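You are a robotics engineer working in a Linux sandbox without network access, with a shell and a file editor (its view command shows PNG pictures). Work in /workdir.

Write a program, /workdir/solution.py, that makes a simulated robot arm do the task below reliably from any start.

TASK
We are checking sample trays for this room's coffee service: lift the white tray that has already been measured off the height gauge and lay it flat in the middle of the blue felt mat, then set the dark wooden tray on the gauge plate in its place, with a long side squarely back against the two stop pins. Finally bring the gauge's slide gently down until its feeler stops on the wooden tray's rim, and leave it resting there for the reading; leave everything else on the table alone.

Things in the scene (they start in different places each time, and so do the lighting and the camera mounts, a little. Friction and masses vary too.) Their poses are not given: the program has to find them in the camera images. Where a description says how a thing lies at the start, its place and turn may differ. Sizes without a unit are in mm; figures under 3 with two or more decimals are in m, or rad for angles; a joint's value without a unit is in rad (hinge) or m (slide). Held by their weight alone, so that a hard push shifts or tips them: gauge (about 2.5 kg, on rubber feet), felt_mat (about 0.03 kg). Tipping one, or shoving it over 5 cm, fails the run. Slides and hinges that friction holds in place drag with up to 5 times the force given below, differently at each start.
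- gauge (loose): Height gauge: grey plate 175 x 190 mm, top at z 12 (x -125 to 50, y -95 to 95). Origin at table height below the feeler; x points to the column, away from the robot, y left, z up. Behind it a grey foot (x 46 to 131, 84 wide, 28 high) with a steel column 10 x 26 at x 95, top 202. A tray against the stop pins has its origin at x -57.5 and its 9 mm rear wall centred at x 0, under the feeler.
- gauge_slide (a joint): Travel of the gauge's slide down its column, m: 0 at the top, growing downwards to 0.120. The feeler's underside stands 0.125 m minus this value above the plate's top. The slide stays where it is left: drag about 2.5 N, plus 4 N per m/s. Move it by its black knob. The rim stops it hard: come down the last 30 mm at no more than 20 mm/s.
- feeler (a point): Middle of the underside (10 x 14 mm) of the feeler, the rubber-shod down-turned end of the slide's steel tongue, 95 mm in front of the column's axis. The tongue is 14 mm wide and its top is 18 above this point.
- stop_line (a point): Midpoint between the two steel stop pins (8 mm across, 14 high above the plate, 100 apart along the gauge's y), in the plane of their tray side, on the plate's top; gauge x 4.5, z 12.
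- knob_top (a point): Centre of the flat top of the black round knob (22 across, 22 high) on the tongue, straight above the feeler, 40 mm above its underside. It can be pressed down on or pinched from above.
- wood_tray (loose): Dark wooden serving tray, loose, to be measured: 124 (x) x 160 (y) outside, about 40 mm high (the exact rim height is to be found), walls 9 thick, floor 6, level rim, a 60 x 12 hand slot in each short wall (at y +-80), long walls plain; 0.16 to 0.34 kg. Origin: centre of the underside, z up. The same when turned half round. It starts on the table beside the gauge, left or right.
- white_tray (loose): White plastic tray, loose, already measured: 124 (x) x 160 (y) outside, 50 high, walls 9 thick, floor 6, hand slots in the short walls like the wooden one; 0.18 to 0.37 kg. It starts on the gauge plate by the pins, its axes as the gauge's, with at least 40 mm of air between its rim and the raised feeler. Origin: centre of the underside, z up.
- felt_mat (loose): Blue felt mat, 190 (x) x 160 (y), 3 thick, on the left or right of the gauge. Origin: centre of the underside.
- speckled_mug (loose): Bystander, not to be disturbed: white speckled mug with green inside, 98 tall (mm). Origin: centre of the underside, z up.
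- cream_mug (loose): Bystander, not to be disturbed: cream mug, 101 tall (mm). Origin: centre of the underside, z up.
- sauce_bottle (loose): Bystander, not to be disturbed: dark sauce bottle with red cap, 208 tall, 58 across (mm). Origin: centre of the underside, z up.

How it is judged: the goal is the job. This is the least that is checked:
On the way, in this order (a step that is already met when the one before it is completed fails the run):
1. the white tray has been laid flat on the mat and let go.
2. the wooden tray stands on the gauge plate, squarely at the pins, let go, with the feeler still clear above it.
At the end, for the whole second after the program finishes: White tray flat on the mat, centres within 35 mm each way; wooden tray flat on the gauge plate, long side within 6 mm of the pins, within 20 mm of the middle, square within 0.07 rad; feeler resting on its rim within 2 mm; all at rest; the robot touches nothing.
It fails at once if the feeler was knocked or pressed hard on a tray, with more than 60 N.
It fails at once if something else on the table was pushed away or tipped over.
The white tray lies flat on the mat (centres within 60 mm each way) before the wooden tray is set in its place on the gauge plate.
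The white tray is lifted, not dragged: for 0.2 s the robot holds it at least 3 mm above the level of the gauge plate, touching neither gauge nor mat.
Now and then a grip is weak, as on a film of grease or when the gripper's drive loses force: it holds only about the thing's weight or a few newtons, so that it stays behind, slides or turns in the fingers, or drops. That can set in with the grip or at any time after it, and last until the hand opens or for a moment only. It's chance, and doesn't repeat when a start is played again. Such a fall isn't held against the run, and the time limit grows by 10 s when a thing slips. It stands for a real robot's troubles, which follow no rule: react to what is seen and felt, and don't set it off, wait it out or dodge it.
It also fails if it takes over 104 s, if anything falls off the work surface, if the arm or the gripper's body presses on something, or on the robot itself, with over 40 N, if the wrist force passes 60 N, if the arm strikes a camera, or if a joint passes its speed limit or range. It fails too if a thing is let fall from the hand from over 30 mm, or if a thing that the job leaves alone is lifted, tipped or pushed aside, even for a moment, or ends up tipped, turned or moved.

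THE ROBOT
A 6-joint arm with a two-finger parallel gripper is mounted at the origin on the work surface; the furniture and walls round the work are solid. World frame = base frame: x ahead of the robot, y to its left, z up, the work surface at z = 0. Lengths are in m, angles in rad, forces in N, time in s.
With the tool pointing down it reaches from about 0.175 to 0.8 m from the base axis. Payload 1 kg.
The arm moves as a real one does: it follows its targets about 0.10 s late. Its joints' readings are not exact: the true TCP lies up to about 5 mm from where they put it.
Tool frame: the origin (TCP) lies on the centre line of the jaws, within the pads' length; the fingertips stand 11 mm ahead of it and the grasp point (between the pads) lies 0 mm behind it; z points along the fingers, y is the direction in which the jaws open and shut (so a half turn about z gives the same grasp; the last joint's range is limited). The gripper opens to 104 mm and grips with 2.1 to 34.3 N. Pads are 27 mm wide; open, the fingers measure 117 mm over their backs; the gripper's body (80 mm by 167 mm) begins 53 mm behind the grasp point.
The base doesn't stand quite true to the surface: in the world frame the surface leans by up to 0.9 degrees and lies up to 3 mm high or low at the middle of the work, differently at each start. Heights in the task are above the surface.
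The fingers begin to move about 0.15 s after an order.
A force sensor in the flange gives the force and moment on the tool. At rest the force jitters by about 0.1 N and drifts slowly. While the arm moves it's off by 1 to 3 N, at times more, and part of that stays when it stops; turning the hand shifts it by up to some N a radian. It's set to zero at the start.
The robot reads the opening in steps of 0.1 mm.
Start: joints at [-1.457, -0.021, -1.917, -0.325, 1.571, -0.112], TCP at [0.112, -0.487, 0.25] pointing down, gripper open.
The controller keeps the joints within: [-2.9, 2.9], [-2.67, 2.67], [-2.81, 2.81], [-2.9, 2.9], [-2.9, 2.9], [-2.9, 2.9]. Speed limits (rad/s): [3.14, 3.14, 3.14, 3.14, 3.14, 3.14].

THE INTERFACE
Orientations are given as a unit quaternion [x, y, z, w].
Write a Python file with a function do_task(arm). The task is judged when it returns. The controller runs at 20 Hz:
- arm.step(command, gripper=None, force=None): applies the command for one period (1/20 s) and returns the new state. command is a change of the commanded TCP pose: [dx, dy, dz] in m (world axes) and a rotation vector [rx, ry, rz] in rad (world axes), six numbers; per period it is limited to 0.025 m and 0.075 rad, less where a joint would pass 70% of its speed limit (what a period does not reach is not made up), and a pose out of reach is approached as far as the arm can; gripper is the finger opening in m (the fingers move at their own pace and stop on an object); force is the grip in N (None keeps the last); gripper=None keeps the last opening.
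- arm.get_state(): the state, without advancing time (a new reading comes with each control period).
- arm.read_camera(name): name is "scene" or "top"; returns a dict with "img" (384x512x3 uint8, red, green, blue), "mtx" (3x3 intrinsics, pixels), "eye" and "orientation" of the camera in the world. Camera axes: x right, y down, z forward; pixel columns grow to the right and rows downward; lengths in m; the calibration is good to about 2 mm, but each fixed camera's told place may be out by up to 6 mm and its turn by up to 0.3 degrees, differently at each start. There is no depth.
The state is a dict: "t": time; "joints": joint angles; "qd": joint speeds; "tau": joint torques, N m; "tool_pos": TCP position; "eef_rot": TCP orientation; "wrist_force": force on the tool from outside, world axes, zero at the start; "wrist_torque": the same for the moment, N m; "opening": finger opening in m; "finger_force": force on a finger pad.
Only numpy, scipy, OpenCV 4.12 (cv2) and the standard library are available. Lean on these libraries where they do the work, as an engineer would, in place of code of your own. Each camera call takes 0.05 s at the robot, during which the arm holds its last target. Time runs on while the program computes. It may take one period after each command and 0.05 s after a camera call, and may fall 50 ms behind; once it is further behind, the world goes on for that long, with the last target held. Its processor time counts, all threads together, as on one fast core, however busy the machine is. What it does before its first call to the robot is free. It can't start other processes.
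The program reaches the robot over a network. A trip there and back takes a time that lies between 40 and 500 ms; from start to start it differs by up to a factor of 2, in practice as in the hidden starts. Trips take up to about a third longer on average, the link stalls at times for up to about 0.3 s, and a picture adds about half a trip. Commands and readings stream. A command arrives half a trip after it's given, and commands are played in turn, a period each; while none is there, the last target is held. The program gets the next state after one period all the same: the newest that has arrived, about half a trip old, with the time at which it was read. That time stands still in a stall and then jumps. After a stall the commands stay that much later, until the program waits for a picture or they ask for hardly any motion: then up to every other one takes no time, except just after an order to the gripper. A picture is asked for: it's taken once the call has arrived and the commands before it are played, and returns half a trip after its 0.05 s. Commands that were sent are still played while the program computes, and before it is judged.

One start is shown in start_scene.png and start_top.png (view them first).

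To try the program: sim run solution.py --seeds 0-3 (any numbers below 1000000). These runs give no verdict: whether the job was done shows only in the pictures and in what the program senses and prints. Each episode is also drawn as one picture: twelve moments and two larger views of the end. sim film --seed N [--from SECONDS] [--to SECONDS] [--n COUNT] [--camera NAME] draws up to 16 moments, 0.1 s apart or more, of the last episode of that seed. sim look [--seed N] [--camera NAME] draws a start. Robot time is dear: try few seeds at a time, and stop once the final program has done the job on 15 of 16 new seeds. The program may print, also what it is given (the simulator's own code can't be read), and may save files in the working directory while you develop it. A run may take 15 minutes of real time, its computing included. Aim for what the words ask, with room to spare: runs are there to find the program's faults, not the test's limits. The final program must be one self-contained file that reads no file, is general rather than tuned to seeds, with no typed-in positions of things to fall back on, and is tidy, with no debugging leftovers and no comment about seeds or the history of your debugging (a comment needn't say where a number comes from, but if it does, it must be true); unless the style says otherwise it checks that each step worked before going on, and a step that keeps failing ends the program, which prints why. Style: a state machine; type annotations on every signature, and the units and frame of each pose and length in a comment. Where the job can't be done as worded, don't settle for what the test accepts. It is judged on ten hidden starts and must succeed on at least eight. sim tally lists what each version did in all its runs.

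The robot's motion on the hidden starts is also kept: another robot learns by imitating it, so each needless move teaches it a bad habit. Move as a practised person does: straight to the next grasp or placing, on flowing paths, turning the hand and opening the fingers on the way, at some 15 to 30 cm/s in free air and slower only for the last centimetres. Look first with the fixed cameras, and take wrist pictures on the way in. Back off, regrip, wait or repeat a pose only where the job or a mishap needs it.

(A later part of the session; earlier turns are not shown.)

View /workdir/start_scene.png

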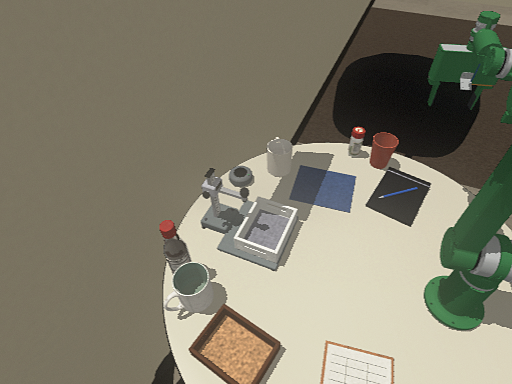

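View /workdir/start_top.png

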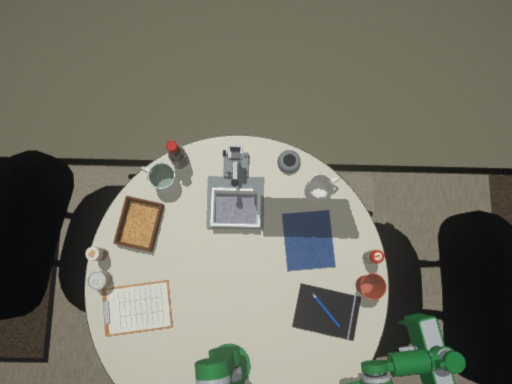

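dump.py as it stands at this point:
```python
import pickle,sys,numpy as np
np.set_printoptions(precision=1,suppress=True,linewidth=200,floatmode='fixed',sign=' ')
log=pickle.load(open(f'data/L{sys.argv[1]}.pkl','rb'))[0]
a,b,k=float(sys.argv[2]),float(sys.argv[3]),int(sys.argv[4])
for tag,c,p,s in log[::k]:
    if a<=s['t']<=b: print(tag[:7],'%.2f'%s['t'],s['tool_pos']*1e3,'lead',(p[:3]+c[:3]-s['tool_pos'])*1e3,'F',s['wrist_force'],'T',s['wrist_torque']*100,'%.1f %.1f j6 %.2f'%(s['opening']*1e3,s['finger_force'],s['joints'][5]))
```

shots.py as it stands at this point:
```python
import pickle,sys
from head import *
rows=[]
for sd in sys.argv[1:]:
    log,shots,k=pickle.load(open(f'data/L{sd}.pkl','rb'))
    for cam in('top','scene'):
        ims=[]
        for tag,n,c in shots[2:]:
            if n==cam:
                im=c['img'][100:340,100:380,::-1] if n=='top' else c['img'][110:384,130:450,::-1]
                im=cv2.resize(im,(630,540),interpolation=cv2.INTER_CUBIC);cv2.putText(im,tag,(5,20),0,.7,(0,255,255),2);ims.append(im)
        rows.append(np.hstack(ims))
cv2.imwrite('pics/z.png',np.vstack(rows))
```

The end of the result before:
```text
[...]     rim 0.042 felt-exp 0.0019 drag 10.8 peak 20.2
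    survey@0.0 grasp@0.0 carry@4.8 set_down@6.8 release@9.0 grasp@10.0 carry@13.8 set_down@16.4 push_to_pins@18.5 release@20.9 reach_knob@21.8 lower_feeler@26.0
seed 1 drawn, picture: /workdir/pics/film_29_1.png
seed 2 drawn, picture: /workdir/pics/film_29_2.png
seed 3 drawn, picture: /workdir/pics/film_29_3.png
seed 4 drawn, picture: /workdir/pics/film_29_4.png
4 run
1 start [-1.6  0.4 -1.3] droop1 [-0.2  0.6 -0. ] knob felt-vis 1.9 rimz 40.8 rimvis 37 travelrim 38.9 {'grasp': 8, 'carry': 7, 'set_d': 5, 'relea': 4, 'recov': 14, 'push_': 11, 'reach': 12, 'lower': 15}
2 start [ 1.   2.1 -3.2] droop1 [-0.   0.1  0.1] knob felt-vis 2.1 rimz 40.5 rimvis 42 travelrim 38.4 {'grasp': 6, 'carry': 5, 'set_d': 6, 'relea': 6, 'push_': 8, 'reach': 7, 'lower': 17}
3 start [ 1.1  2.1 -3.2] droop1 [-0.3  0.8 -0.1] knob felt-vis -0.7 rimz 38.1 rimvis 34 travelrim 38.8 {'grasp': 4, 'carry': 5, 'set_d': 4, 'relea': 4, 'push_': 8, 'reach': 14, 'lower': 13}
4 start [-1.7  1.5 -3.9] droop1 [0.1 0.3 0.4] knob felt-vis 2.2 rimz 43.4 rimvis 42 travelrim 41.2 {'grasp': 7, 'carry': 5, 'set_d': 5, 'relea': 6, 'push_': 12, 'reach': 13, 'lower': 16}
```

```bash
cd /workdir; python dump.py 1 13.3 16.8 2; echo; python dump.py 4 17.6 22.2 2;echo; python dump.py 4 24.2 31 2;  python shots.py 1
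```

View /workdir/pics/film_29_1.png

```text
grasp 13.30 [ 365.1  264.0   43.5] lead [  0.5  -1.2 -15.5] F [ 2.2  3.6  0.6] T [ 1.5 -2.6  4.9] 40.0 0.0 j6 1.22
grasp 13.43 [ 364.9  263.9   33.2] lead [ 0.7 -1.1 -5.2] F [ 2.4  2.8 -0.4] T [ 4.1 -1.1  4.5] 40.0 0.0 j6 1.22
grasp 13.53 [ 364.8  263.3   28.4] lead [ 0.8 -0.5 -0.4] F [ 2.0  2.9  0.0] T [ 2.9 -1.1  4.8] 40.0 0.0 j6 1.22
grasp 13.62 [ 365.1  263.1   27.9] lead [ 0.5 -0.3  0.1] F [ 2.3  2.9  0.0] T [ 1.4 -3.2  4.2] 37.9 0.0 j6 1.22
grasp 13.73 [ 365.3  262.8   27.7] lead [ 0.2 -0.0  0.3] F [ 1.9  3.2  0.0] T [ 2.3 -2.5  5.0] 13.4 0.0 j6 1.22
carry 13.82 [ 365.5  262.6   27.7] lead [ 0.1  0.2  1.2] F [ 2.4  2.9  0.4] T [-7.3  9.5  5.6] 8.8 34.0 j6 1.22
carry 13.93 [ 365.5  262.6   27.7] lead [ 0.1  0.2  7.7] F [ 1.7  3.3  1.0] T [-5.3 14.9  9.3] 8.8 34.0 j6 1.22
recover 14.03 [ 365.5  262.6   27.7] lead [  0.0   0.2  11.7] F [ 2.3  3.0  0.8] T [-1.9  6.7  6.1] 9.0 8.3 j6 1.22
recover 14.11 [ 365.5  262.6   27.7] lead [  0.0   0.2  11.8] F [ 2.2  3.3  0.9] T [-0.1  2.9  6.5] 9.0 7.5 j6 1.22
recover 14.20 [ 364.8  262.0   28.3] lead [  0.8   0.8  11.1] F [ 2.6  3.2 -0.9] T [ 5.3 -5.8  5.2] 8.9 7.5 j6 1.22
recover 14.26 [ 364.4  262.3   31.5] lead [ 1.2  0.6  7.9] F [ 1.9  2.6 -0.3] T [ 6.5 -6.9  4.9] 8.9 7.5 j6 1.22
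recover 14.38 [ 364.6  262.0   37.4] lead [ 0.9  0.8  1.2] F [ 1.5  2.8 -0.8] T [ 5.1 -0.2  5.0] 8.9 7.5 j6 1.22
recover 14.46 [ 364.7  262.0   37.9] lead [ 0.9  0.9 -1.1] F [ 1.6  3.2 -1.6] T [ 3.3  1.6  7.0] 8.9 7.5 j6 1.22
recover 14.62 [ 364.9  262.0   38.2] lead [ 0.7  0.9 -2.9] F [ 1.5  3.1 -1.3] T [-0.6  7.4  6.8] 8.9 7.5 j6 1.22
recover 14.72 [ 365.1  262.0   38.4] lead [ 0.4  0.8 -4.5] F [ 1.5  2.8 -1.0] T [-0.8  5.3  6.0] 8.9 7.5 j6 1.22
recover 14.82 [ 365.9  262.4   38.4] lead [-0.3  0.4 -5.7] F [ 1.5  2.4  1.1] T [-9.4 11.7  6.3] 8.9 7.5 j6 1.22
recover 14.93 [ 366.2  262.5   36.9] lead [-0.6  0.3 -5.2] F [ 0.8  2.5  1.0] T [-12.9  12.8   5.6] 9.0 7.5 j6 1.22
recover 15.03 [ 366.2  262.6   35.4] lead [-0.7  0.3 -4.7] F [ 1.6  1.4  0.9] T [-14.5  12.4   4.5] 9.0 7.5 j6 1.22
recover 15.12 [ 366.2  262.6   33.9] lead [-0.7  0.2 -4.2] F [ 1.1  1.7  1.5] T [-16.3  13.5   5.1] 9.0 7.5 j6 1.22
recover 15.21 [ 366.3  262.7   32.8] lead [-0.7  0.1 -4.1] F [ 1.2  1.9  0.6] T [-15.2  14.2   6.2] 9.0 7.5 j6 1.22
recover 15.29 [ 366.3  262.7   31.9] lead [-0.7  0.1 -4.2] F [ 1.3  2.5  0.7] T [-15.3  12.9   5.1] 9.0 7.5 j6 1.22
recover 15.42 [ 366.3  262.8   30.6] lead [-0.7  0.0 -3.9] F [ 2.1  2.4  1.3] T [-9.7  8.3  4.6] 9.0 7.5 j6 1.22
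recover 15.50 [ 366.2  262.8   29.7] lead [-0.6 -0.0 -4.0] F [ 2.4  2.5  0.8] T [-5.1  2.7  4.9] 9.0 7.5 j6 1.22
recover 15.58 [ 366.2  262.9   28.9] lead [-0.6 -0.0 -4.2] F [ 1.9  2.6  0.6] T [ 1.5 -0.2  5.6] 9.0 7.5 j6 1.22
recover 15.72 [ 366.0  262.9   27.4] lead [-0.5 -0.0 -3.7] F [ 2.2  3.3  0.8] T [ 4.4 -5.5  5.4] 9.0 7.5 j6 1.22
recover 15.82 [ 365.8  262.7   26.4] lead [-0.2  0.1 -3.7] F [ 2.2  3.9  0.6] T [ 4.7 -4.4  5.5] 9.0 7.5 j6 1.22
recover 15.90 [ 365.7  262.7   25.7] lead [-0.1  0.1 -4.0] F [ 2.2  3.5  0.5] T [ 5.5 -3.4  6.3] 9.0 7.5 j6 1.22
recover 16.03 [ 365.6  262.7   24.4] lead [-0.0  0.1 -3.7] F [ 1.5  3.1  1.1] T [ 3.8 -5.3  3.9] 9.0 7.5 j6 1.22
recover 16.12 [ 365.5  262.8   23.5] lead [ 0.1  0.1 -3.8] F [ 2.4  3.1  1.0] T [ 4.0 -6.6  3.8] 9.0 7.5 j6 1.22
recover 16.20 [ 365.4  262.8   22.7] lead [ 0.1  0.0 -4.0] F [ 1.9  3.4  1.1] T [ 5.5 -5.9  4.8] 9.0 7.5 j6 1.22
recover 16.32 [ 365.4  262.7   21.4] lead [ 0.2  0.1 -3.7] F [ 2.7  3.8  1.1] T [ 5.9 -4.9  6.0] 9.0 7.5 j6 1.22
recover 16.39 [ 365.4  262.6   20.7] lead [ 0.1  0.2 -4.1] F [ 2.3  3.4  0.9] T [ 6.3 -3.3  6.6] 9.0 7.5 j6 1.22
recover 16.52 [ 365.5  262.5   19.6] lead [ 0.0  0.3 -3.9] F [-0.0  2.0  4.4] T [-16.5  31.0   5.5] 9.0 9.0 j6 1.22
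recover 16.63 [ 366.3  262.8   19.4] lead [-0.8  0.1  0.4] F [-0.2  1.9  8.5] T [-17.8  36.1   7.0] 9.0 8.3 j6 1.22
recover 16.72 [ 366.9  262.9   19.4] lead [-1.3 -0.1  0.5] F [-1.0  1.3 11.7] T [-21.3  43.5   6.4] 9.1 8.5 j6 1.22

set_dow 17.61 [ 422.5    9.0   44.9] lead [-0.1  0.3 -2.2] F [ 0.3  1.6 -1.1] T [ 8.7 10.9 -0.0] 8.8 34.0 j6 1.59
set_dow 17.72 [ 422.5    9.1   44.1] lead [-0.0  0.3 -1.9] F [ 0.2  1.8 -1.3] T [ 7.0 10.7 -1.8] 8.8 34.0 j6 1.59
set_dow 17.80 [ 422.4    9.1   43.5] lead [-0.0  0.3 -2.0] F [ 0.0  1.5 -1.4] T [ 7.5 10.4 -0.8] 8.8 34.0 j6 1.59
set_dow 17.92 [ 422.4    9.1   42.8] lead [ 0.0  0.3 -1.8] F [ 0.0  1.5 -1.4] T [  6.2  11.8   0.5] 8.8 34.0 j6 1.59
set_dow 18.02 [ 422.4    9.1   42.2] lead [ 0.0  0.3 -1.8] F [ 0.1  1.6 -1.6] T [ 6.0 12.2 -1.1] 8.8 34.0 j6 1.59
set_dow 18.11 [ 422.4    9.1   41.6] lead [ 0.1  0.3 -1.9] F [ 0.4  1.4 -1.3] T [ 6.8 10.0 -1.9] 8.8 34.0 j6 1.59
set_dow 18.19 [ 422.4    9.1   41.1] lead [ 0.1  0.3 -2.0] F [ 0.0  1.0 -1.4] T [ 6.2 13.9 -1.3] 8.8 34.0 j6 1.59
set_dow 18.32 [ 422.5    9.0   40.6] lead [-0.1  0.4 -2.0] F [-0.3  1.1 -0.4] T [-2.0 19.3 -3.5] 8.8 34.0 j6 1.59
set_dow 18.42 [ 422.8    9.0   40.3] lead [-0.4  0.4 -2.4] F [-0.8  1.1  1.8] T [-17.7  30.8  -7.1] 8.8 34.0 j6 1.59
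push_to 18.52 [ 423.1    8.9   40.1] lead [-0.7  0.5  1.4] F [-1.7  1.1  4.3] T [-29.9  46.5  -9.3] 8.8 34.0 j6 1.59
push_to 18.62 [ 423.6    8.8   40.1] lead [-1.2  0.5  1.5] F [-2.5  1.2  7.5] T [-32.0  62.4  -6.1] 8.8 34.0 j6 1.59
push_to 18.69 [ 424.0    8.8   40.1] lead [-1.6  0.6  1.5] F [-3.4  1.4  9.7] T [-31.0  75.0  -6.1] 8.8 34.0 j6 1.59
push_to 18.77 [ 424.2    8.8   40.1] lead [-1.7  0.6  1.5] F [-0.7  1.2  7.0] T [-34.3  28.1  -4.9] 8.8 34.0 j6 1.59
push_to 18.89 [ 422.7    9.1   40.5] lead [ 0.2  0.3  1.1] F [ 0.4  0.5  1.3] T [-17.6   1.9   4.4] 8.8 34.0 j6 1.58
push_to 18.95 [ 422.5    9.2   40.5] lead [ 1.3  0.1  1.1] F [ 0.6  0.8  0.9] T [-15.6   0.0   4.8] 8.8 34.0 j6 1.58
push_to 19.11 [ 422.3    9.2   40.6] lead [ 2.3 -0.1  1.0] F [ 0.4  0.9 -0.3] T [-10.9   1.4   3.8] 8.8 34.0 j6 1.58
push_to 19.15 [ 422.3    9.3   40.6] lead [ 3.0 -0.2  0.9] F [ 0.4  1.1  0.0] T [-8.2  2.0  3.1] 8.8 34.0 j6 1.58
push_to 19.29 [ 422.2    9.3   40.6] lead [ 3.6 -0.3  0.9] F [ 0.6  1.1 -0.2] T [-9.5 -1.9  4.9] 8.8 34.0 j6 1.58
push_to 19.41 [ 422.8    9.5   40.7] lead [ 3.6 -0.6  0.8] F [-0.5  1.3 -0.6] T [ 1.1 10.1 -1.1] 8.8 34.0 j6 1.59
push_to 19.50 [ 423.6    9.5   40.8] lead [ 3.3 -0.7  0.8] F [-0.3  1.4 -0.9] T [ 0.9 10.2 -1.6] 8.8 34.0 j6 1.59
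push_to 19.59 [ 424.5    9.3   40.8] lead [ 2.9 -0.6  0.8] F [-0.2  1.9 -1.6] T [ 4.8 11.6 -2.3] 8.8 34.0 j6 1.59
push_to 19.72 [ 425.5    9.0   40.8] lead [ 2.4 -0.3  0.7] F [-0.6  1.5 -1.5] T [ 5.0 12.7 -0.7] 8.8 34.0 j6 1.59
push_to 19.78 [ 425.9    8.9   40.8] lead [ 2.5 -0.3  0.7] F [-0.7  1.9 -1.7] T [ 7.3 12.2 -1.8] 8.8 34.0 j6 1.59
push_to 19.87 [ 426.4    8.7   40.8] lead [ 2.5 -0.2  0.7] F [-0.5  1.4 -1.6] T [ 7.2 13.4 -0.9] 8.8 34.0 j6 1.59
push_to 20.02 [ 427.3    8.5   41.0] lead [ 2.0  0.0  0.6] F [-0.2  1.6 -2.2] T [ 5.4 12.6 -0.9] 8.8 34.0 j6 1.59
push_to 20.09 [ 427.8    8.4   41.0] lead [ 2.1  0.1  0.6] F [-0.5  1.3 -1.9] T [  6.4  12.9   0.6] 8.8 34.0 j6 1.59
push_to 20.17 [ 428.2    8.3   41.0] lead [ 2.2  0.1  0.5] F [-0.1  1.7 -1.6] T [ 7.5 13.7 -1.9] 8.8 34.0 j6 1.59
push_to 20.31 [ 428.9    8.2   41.1] lead [ 1.9  0.1  0.5] F [-0.2  1.3 -1.7] T [ 5.3 12.4 -1.3] 8.8 34.0 j6 1.59
push_to 20.38 [ 429.3    8.1   41.1] lead [ 2.0  0.1  0.5] F [-0.1  1.7 -2.0] T [ 7.1 14.1 -0.4] 8.8 34.0 j6 1.59
push_to 20.52 [ 430.0    8.0   41.1] lead [ 1.9  0.1  0.5] F [-0.2  1.7 -1.6] T [ 6.8 13.3 -1.5] 8.8 34.0 j6 1.59
push_to 20.60 [ 430.4    8.0   41.1] lead [ 2.0  0.1  0.5] F [-0.6  1.6 -1.5] T [ 9.8 18.9 -3.3] 8.8 34.0 j6 1.59
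push_to 20.69 [ 430.5    8.0   40.8] lead [ 2.4  0.1  0.8] F [-1.3  1.7 -1.4] T [ 7.8 31.9 -7.1] 8.8 34.0 j6 1.59
push_to 20.77 [ 430.6    8.0   40.6] lead [ 2.8 -0.1  0.9] F [-2.9  1.7 -1.0] T [  6.5  49.2 -13.1] 8.8 34.0 j6 1.59
push_to 20.89 [ 430.7    8.2   40.4] lead [ 0.1  0.1  0.2] F [-5.3  1.9  0.9] T [ -1.1  86.2 -26.1] 8.8 34.0 j6 1.59
release 21.82 [ 431.6    7.5   40.5] lead [-0.7  0.8  0.1] F [-0.1  1.5  0.5] T [ 6.8  0.4 -1.1] 40.0 0.0 j6 1.58
reach_k 21.97 [ 431.1    7.1   40.2] lead [-0.3  1.2  3.9] F [-0.1  1.4  0.9] T [ 5.1  0.7 -1.0] 40.0 0.0 j6 1.58
reach_k 22.06 [ 430.9    6.9   40.1] lead [-0.1  1.4 14.5] F [ 0.4  1.9  0.4] T [ 7.0  0.6 -2.2] 40.0 0.0 j6 1.58
reach_k 22.15 [ 430.8    6.7   40.0] lead [  0.1   1.6  32.1] F [ 0.3  1.7  0.2] T [ 6.1  0.1  1.0] 40.0 0.0 j6 1.59
reach_k 22.20 [ 430.5    6.5   40.5] lead [  0.3   1.8  56.1] F [ 0.2  1.8 -0.1] T [ 6.1  0.8 -0.4] 40.0 0.0 j6 1.59

reach_k 24.27 [538.0  -5.6 186.2] lead [  6.1  -0.8 -18.0] F [ 4.1 -1.4 -0.3] T [ -1.6 -13.6   4.2] 4.0 0.0 j6 0.08
reach_k 24.34 [540.7  -6.8 185.5] lead [  3.4   0.5 -20.3] F [ 4.1 -1.7  0.1] T [ -2.1 -12.5   4.6] 4.0 0.0 j6 0.04
reach_k 24.47 [543.9  -6.7 180.3] lead [  0.2   0.3 -18.1] F [ 5.2 -1.5  0.3] T [ -2.6 -16.3   3.0] 4.0 0.0 j6 0.01
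reach_k 24.57 [544.1  -6.8 172.5] lead [ -0.1   0.5 -13.3] F [ 4.3 -0.5  0.1] T [ -3.5 -13.5   4.2] 4.0 0.0 j6 0.01
reach_k 24.62 [544.0  -7.0 169.4] lead [  0.1   0.7 -13.2] F [ 4.4 -1.1 -0.2] T [ -2.7 -16.1   4.2] 4.0 0.0 j6 0.01
reach_k 24.73 [544.1  -7.7 165.5] lead [  0.0   1.3 -12.3] F [ 4.3 -1.0  0.2] T [ -2.2 -13.1   2.6] 4.0 0.0 j6 0.01
reach_k 24.87 [544.4  -7.4 163.0] lead [ -0.3   1.1 -12.8] F [-5.8 -1.7 10.5] T [-15.7 171.8  -2.9] 4.0 5.0 j6 0.01
reach_k 24.95 [544.4  -7.5 160.9] lead [ -0.3   1.2 -13.7] F [-5.9 -1.0 10.2] T [  1.0 172.1  -3.2] 4.0 5.0 j6 0.01
reach_k 25.05 [544.4  -7.5 157.9] lead [ -0.3   1.1 -13.6] F [-5.2 -1.2  9.9] T [ -2.6 171.7  -2.5] 4.0 5.0 j6 0.01
reach_k 25.15 [544.3  -7.5 154.9] lead [ -0.2   1.1 -12.4] F [-5.5 -1.0 10.6] T [ -5.8 172.5  -2.1] 4.0 5.0 j6 0.01
reach_k 25.24 [544.3  -7.5 152.1] lead [ -0.2   1.1 -11.4] F [-5.9 -1.1 10.7] T [ -6.4 173.4  -1.4] 4.0 5.0 j6 0.01
reach_k 25.32 [544.3  -7.5 149.6] lead [ -0.2   1.2 -10.7] F [-5.9 -1.8 10.2] T [ -6.5 173.4  -2.4] 4.0 5.0 j6 0.01
reach_k 25.46 [544.2  -7.5 145.9] lead [-0.1  1.2 -8.9] F [-5.2 -1.1 10.0] T [ -4.1 169.6  -1.5] 4.0 5.0 j6 0.01
reach_k 25.55 [544.2  -7.5 144.1] lead [-0.1  1.2 -8.9] F [-5.6 -1.4 10.5] T [ -4.7 173.0  -4.1] 4.0 5.0 j6 0.01
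reach_k 25.65 [544.2  -7.5 142.3] lead [-0.1  1.2 -8.8] F [-5.2 -1.3 10.2] T [ -5.3 170.9  -2.8] 4.0 5.0 j6 0.01
reach_k 25.76 [544.2  -7.5 140.3] lead [-0.1  1.2 -8.6] F [-5.6 -1.5 10.8] T [ -6.8 171.9  -3.3] 4.0 5.0 j6 0.01
reach_k 25.84 [544.2  -7.5 138.8] lead [-0.1  1.2 -8.9] F [-5.6 -1.4 10.4] T [ -5.2 172.2  -2.7] 4.0 5.0 j6 0.01
reach_k 25.96 [544.2  -7.6 136.6] lead [-0.1  1.2 -8.6] F [-5.2 -1.1 10.6] T [ -4.0 172.3  -2.0] 4.0 5.0 j6 0.01
reach_k 25.98 [544.2  -7.6 136.2] lead [-0.1  1.2 -9.2] F [-5.7 -0.8 10.8] T [ -4.9 173.2  -0.4] 4.0 5.0 j6 0.01
lower_f 26.15 [544.1  -7.6 133.1] lead [-0.0  1.2 -7.9] F [-5.2 -0.7 10.8] T [ -4.2 172.8  -2.6] 4.0 5.0 j6 0.01
lower_f 26.27 [544.1  -7.6 131.0] lead [-0.0  1.2 -7.6] F [-5.6 -1.3 10.3] T [ -5.0 172.1  -2.6] 4.0 5.0 j6 0.01
lower_f 26.36 [544.1  -7.6 129.4] lead [ 0.0  1.2 -7.8] F [-6.2 -1.0  9.9] T [ -6.1 168.0  -3.0] 4.0 5.0 j6 0.01
lower_f 26.43 [544.1  -7.6 128.5] lead [-0.0  1.2 -8.7] F [-6.0 -0.8 10.6] T [ -4.1 175.6  -2.9] 4.0 5.0 j6 0.01
lower_f 26.57 [544.1  -7.6 126.2] lead [ 0.0  1.2 -8.1] F [-5.8 -1.4 10.7] T [ -5.8 173.8  -2.3] 4.0 5.0 j6 0.01
lower_f 26.66 [544.1  -7.6 124.5] lead [ 0.0  1.2 -7.8] F [-5.7 -0.9 10.1] T [ -5.5 175.4  -3.0] 4.0 5.0 j6 0.01
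lower_f 26.76 [544.0  -7.6 122.7] lead [ 0.1  1.2 -7.3] F [-5.6 -1.0 10.2] T [ -5.5 175.3  -2.6] 4.0 5.0 j6 0.01
lower_f 26.87 [544.0  -7.6 120.8] lead [ 0.1  1.2 -6.5] F [-5.8 -0.7 10.3] T [ -4.1 175.5  -3.2] 4.0 5.0 j6 0.01
lower_f 26.95 [544.0  -7.6 119.4] lead [ 0.1  1.2 -6.1] F [-6.0 -1.0 10.5] T [ -5.4 174.7  -2.3] 4.0 5.0 j6 0.01
lower_f 27.07 [544.0  -7.6 117.7] lead [ 0.1  1.2 -5.3] F [-5.8 -0.7 10.8] T [ -4.0 174.7  -3.8] 4.0 5.0 j6 0.01
lower_f 27.17 [544.0  -7.6 116.5] lead [ 0.1  1.2 -4.8] F [-5.4 -0.6 10.7] T [ -4.7 170.9  -1.6] 4.0 5.0 j6 0.01
lower_f 27.25 [544.0  -7.6 115.5] lead [ 0.1  1.2 -4.6] F [-5.3 -1.0 10.9] T [ -5.0 172.9  -1.8] 4.0 5.0 j6 0.01
lower_f 27.36 [544.0  -7.6 114.4] lead [ 0.1  1.2 -4.1] F [-5.3 -0.8 10.9] T [ -3.5 171.9  -1.9] 4.0 5.0 j6 0.01
lower_f 27.47 [544.0  -7.6 113.5] lead [ 0.1  1.3 -3.7] F [-5.6 -1.3 10.4] T [ -5.3 172.2  -1.6] 4.0 4.9 j6 0.01
lower_f 27.57 [543.9  -7.6 112.7] lead [ 0.1  1.3 -3.4] F [-5.7 -1.4 10.6] T [ -5.2 173.1  -1.5] 4.0 4.9 j6 0.01
lower_f 27.67 [543.9  -7.6 112.0] lead [ 0.1  1.3 -3.2] F [-5.7 -1.0 10.4] T [ -5.5 172.8  -2.5] 4.0 4.9 j6 0.01
lower_f 27.73 [543.9  -7.6 111.6] lead [ 0.2  1.3 -3.1] F [-5.5 -1.4 10.4] T [ -5.5 172.0  -2.0] 4.0 4.9 j6 0.01
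lower_f 27.85 [543.9  -7.6 111.0] lead [ 0.2  1.3 -2.9] F [-5.4 -1.6 10.5] T [ -7.3 172.7  -3.3] 4.0 4.9 j6 0.01
lower_f 27.90 [543.9  -7.6 110.7] lead [ 0.2  1.3 -3.1] F [-5.8 -1.1 10.7] T [ -4.8 174.0  -2.6] 4.0 4.9 j6 0.01
lower_f 28.02 [543.9  -7.6 110.2] lead [ 0.2  1.3 -2.9] F [-5.8 -1.3 10.3] T [ -6.7 173.1  -2.6] 4.0 4.9 j6 0.01
lower_f 28.17 [543.9  -7.6 109.6] lead [ 0.2  1.3 -2.7] F [-5.9 -1.2 10.0] T [ -6.4 173.8  -2.3] 4.0 4.9 j6 0.01
lower_f 28.26 [543.9  -7.6 109.2] lead [ 0.2  1.3 -2.8] F [-5.8 -1.5 10.0] T [ -6.9 172.5  -1.7] 4.0 4.9 j6 0.01
lower_f 28.32 [543.9  -7.6 109.0] lead [ 0.2  1.3 -2.9] F [-5.5 -1.8 10.1] T [ -6.1 172.5  -2.9] 4.0 4.9 j6 0.01
lower_f 28.47 [543.9  -7.6 108.4] lead [ 0.2  1.3 -2.7] F [-5.6 -1.4 10.7] T [ -6.7 174.2  -1.3] 4.0 4.9 j6 0.01
lower_f 28.53 [543.9  -7.6 108.1] lead [ 0.2  1.3 -2.8] F [-5.5 -1.6 10.4] T [ -6.9 172.4  -1.3] 4.0 4.9 j6 0.01
lower_f 28.66 [543.9  -7.6 107.7] lead [ 0.2  1.3 -2.8] F [-5.7 -1.3 10.7] T [ -7.2 174.2  -2.3] 4.0 4.9 j6 0.01
lower_f 28.77 [543.9  -7.6 107.3] lead [ 0.2  1.3 -2.8] F [-5.7 -1.3 10.6] T [ -5.2 173.2  -2.0] 4.0 4.9 j6 0.01
lower_f 28.87 [543.9  -7.6 106.9] lead [ 0.2  1.3 -2.8] F [-5.8 -1.5 10.5] T [ -6.6 173.8  -1.8] 4.0 4.9 j6 0.01
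lower_f 28.96 [543.9  -7.6 106.7] lead [ 0.1  1.3 -3.0] F [-7.8 -1.2 12.6] T [ -4.5 207.7  -2.5] 4.0 5.9 j6 0.01
lower_f 29.07 [544.0  -7.6 106.6] lead [ 0.1  1.3 -3.4] F [-9.3 -0.8 14.3] T [ -3.4 240.3  -4.8] 4.0 6.9 j6 0.01
lower_f 29.16 [544.0  -7.6 106.6] lead [ 0.1  1.3  0.2] F [-10.8  -0.7  16.2] T [ -4.1 269.1  -6.8] 4.0 7.7 j6 0.01
lower_f 29.27 [544.1  -7.6 106.5] lead [  0.0   1.2  10.8] F [-12.7  -0.7  17.9] T [ -6.9 302.5  -6.7] 4.0 8.7 j6 0.01
lower_f 29.35 [544.1  -7.6 106.5] lead [-0.0  1.2 25.7] F [-14.4  -0.7  19.2] T [ -6.6 328.8  -7.0] 4.0 9.5 j6 0.01
lower_f 29.44 [544.1  -7.6 106.4] lead [-0.0  1.2 34.7] F [-14.6  -0.6  20.2] T [ -8.7 344.9  -7.4] 4.0 9.9 j6 0.01
lower_f 29.57 [543.3  -7.7 107.2] lead [  0.8   1.3  36.1] F [ 4.4 -2.1 -0.7] T [ -2.9 -16.8   2.9] 4.0 0.0 j6 0.01
lower_f 29.65 [542.0  -6.8 112.7] lead [  2.1   0.4  30.6] F [ 4.5 -1.1 -1.3] T [ -4.2 -13.6   3.9] 4.0 0.0 j6 0.01
lower_f 29.77 [543.1  -6.4 129.0] lead [  1.0   0.0  14.3] F [ 4.7 -2.1  1.0] T [ -1.5 -14.1   3.6] 4.0 0.0 j6 0.01
lower_f 29.86 [543.5  -6.7 137.7] lead [ 0.6  0.3  5.6] F [ 4.3 -1.7  1.0] T [ -2.9 -13.5   3.8] 4.0 0.0 j6 0.01
lower_f 29.95 [543.5  -6.6 140.9] lead [ 0.5  0.2  2.4] F [ 4.1 -1.5  0.1] T [ -3.0 -14.5   4.7] 4.0 0.0 j6 0.01
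```

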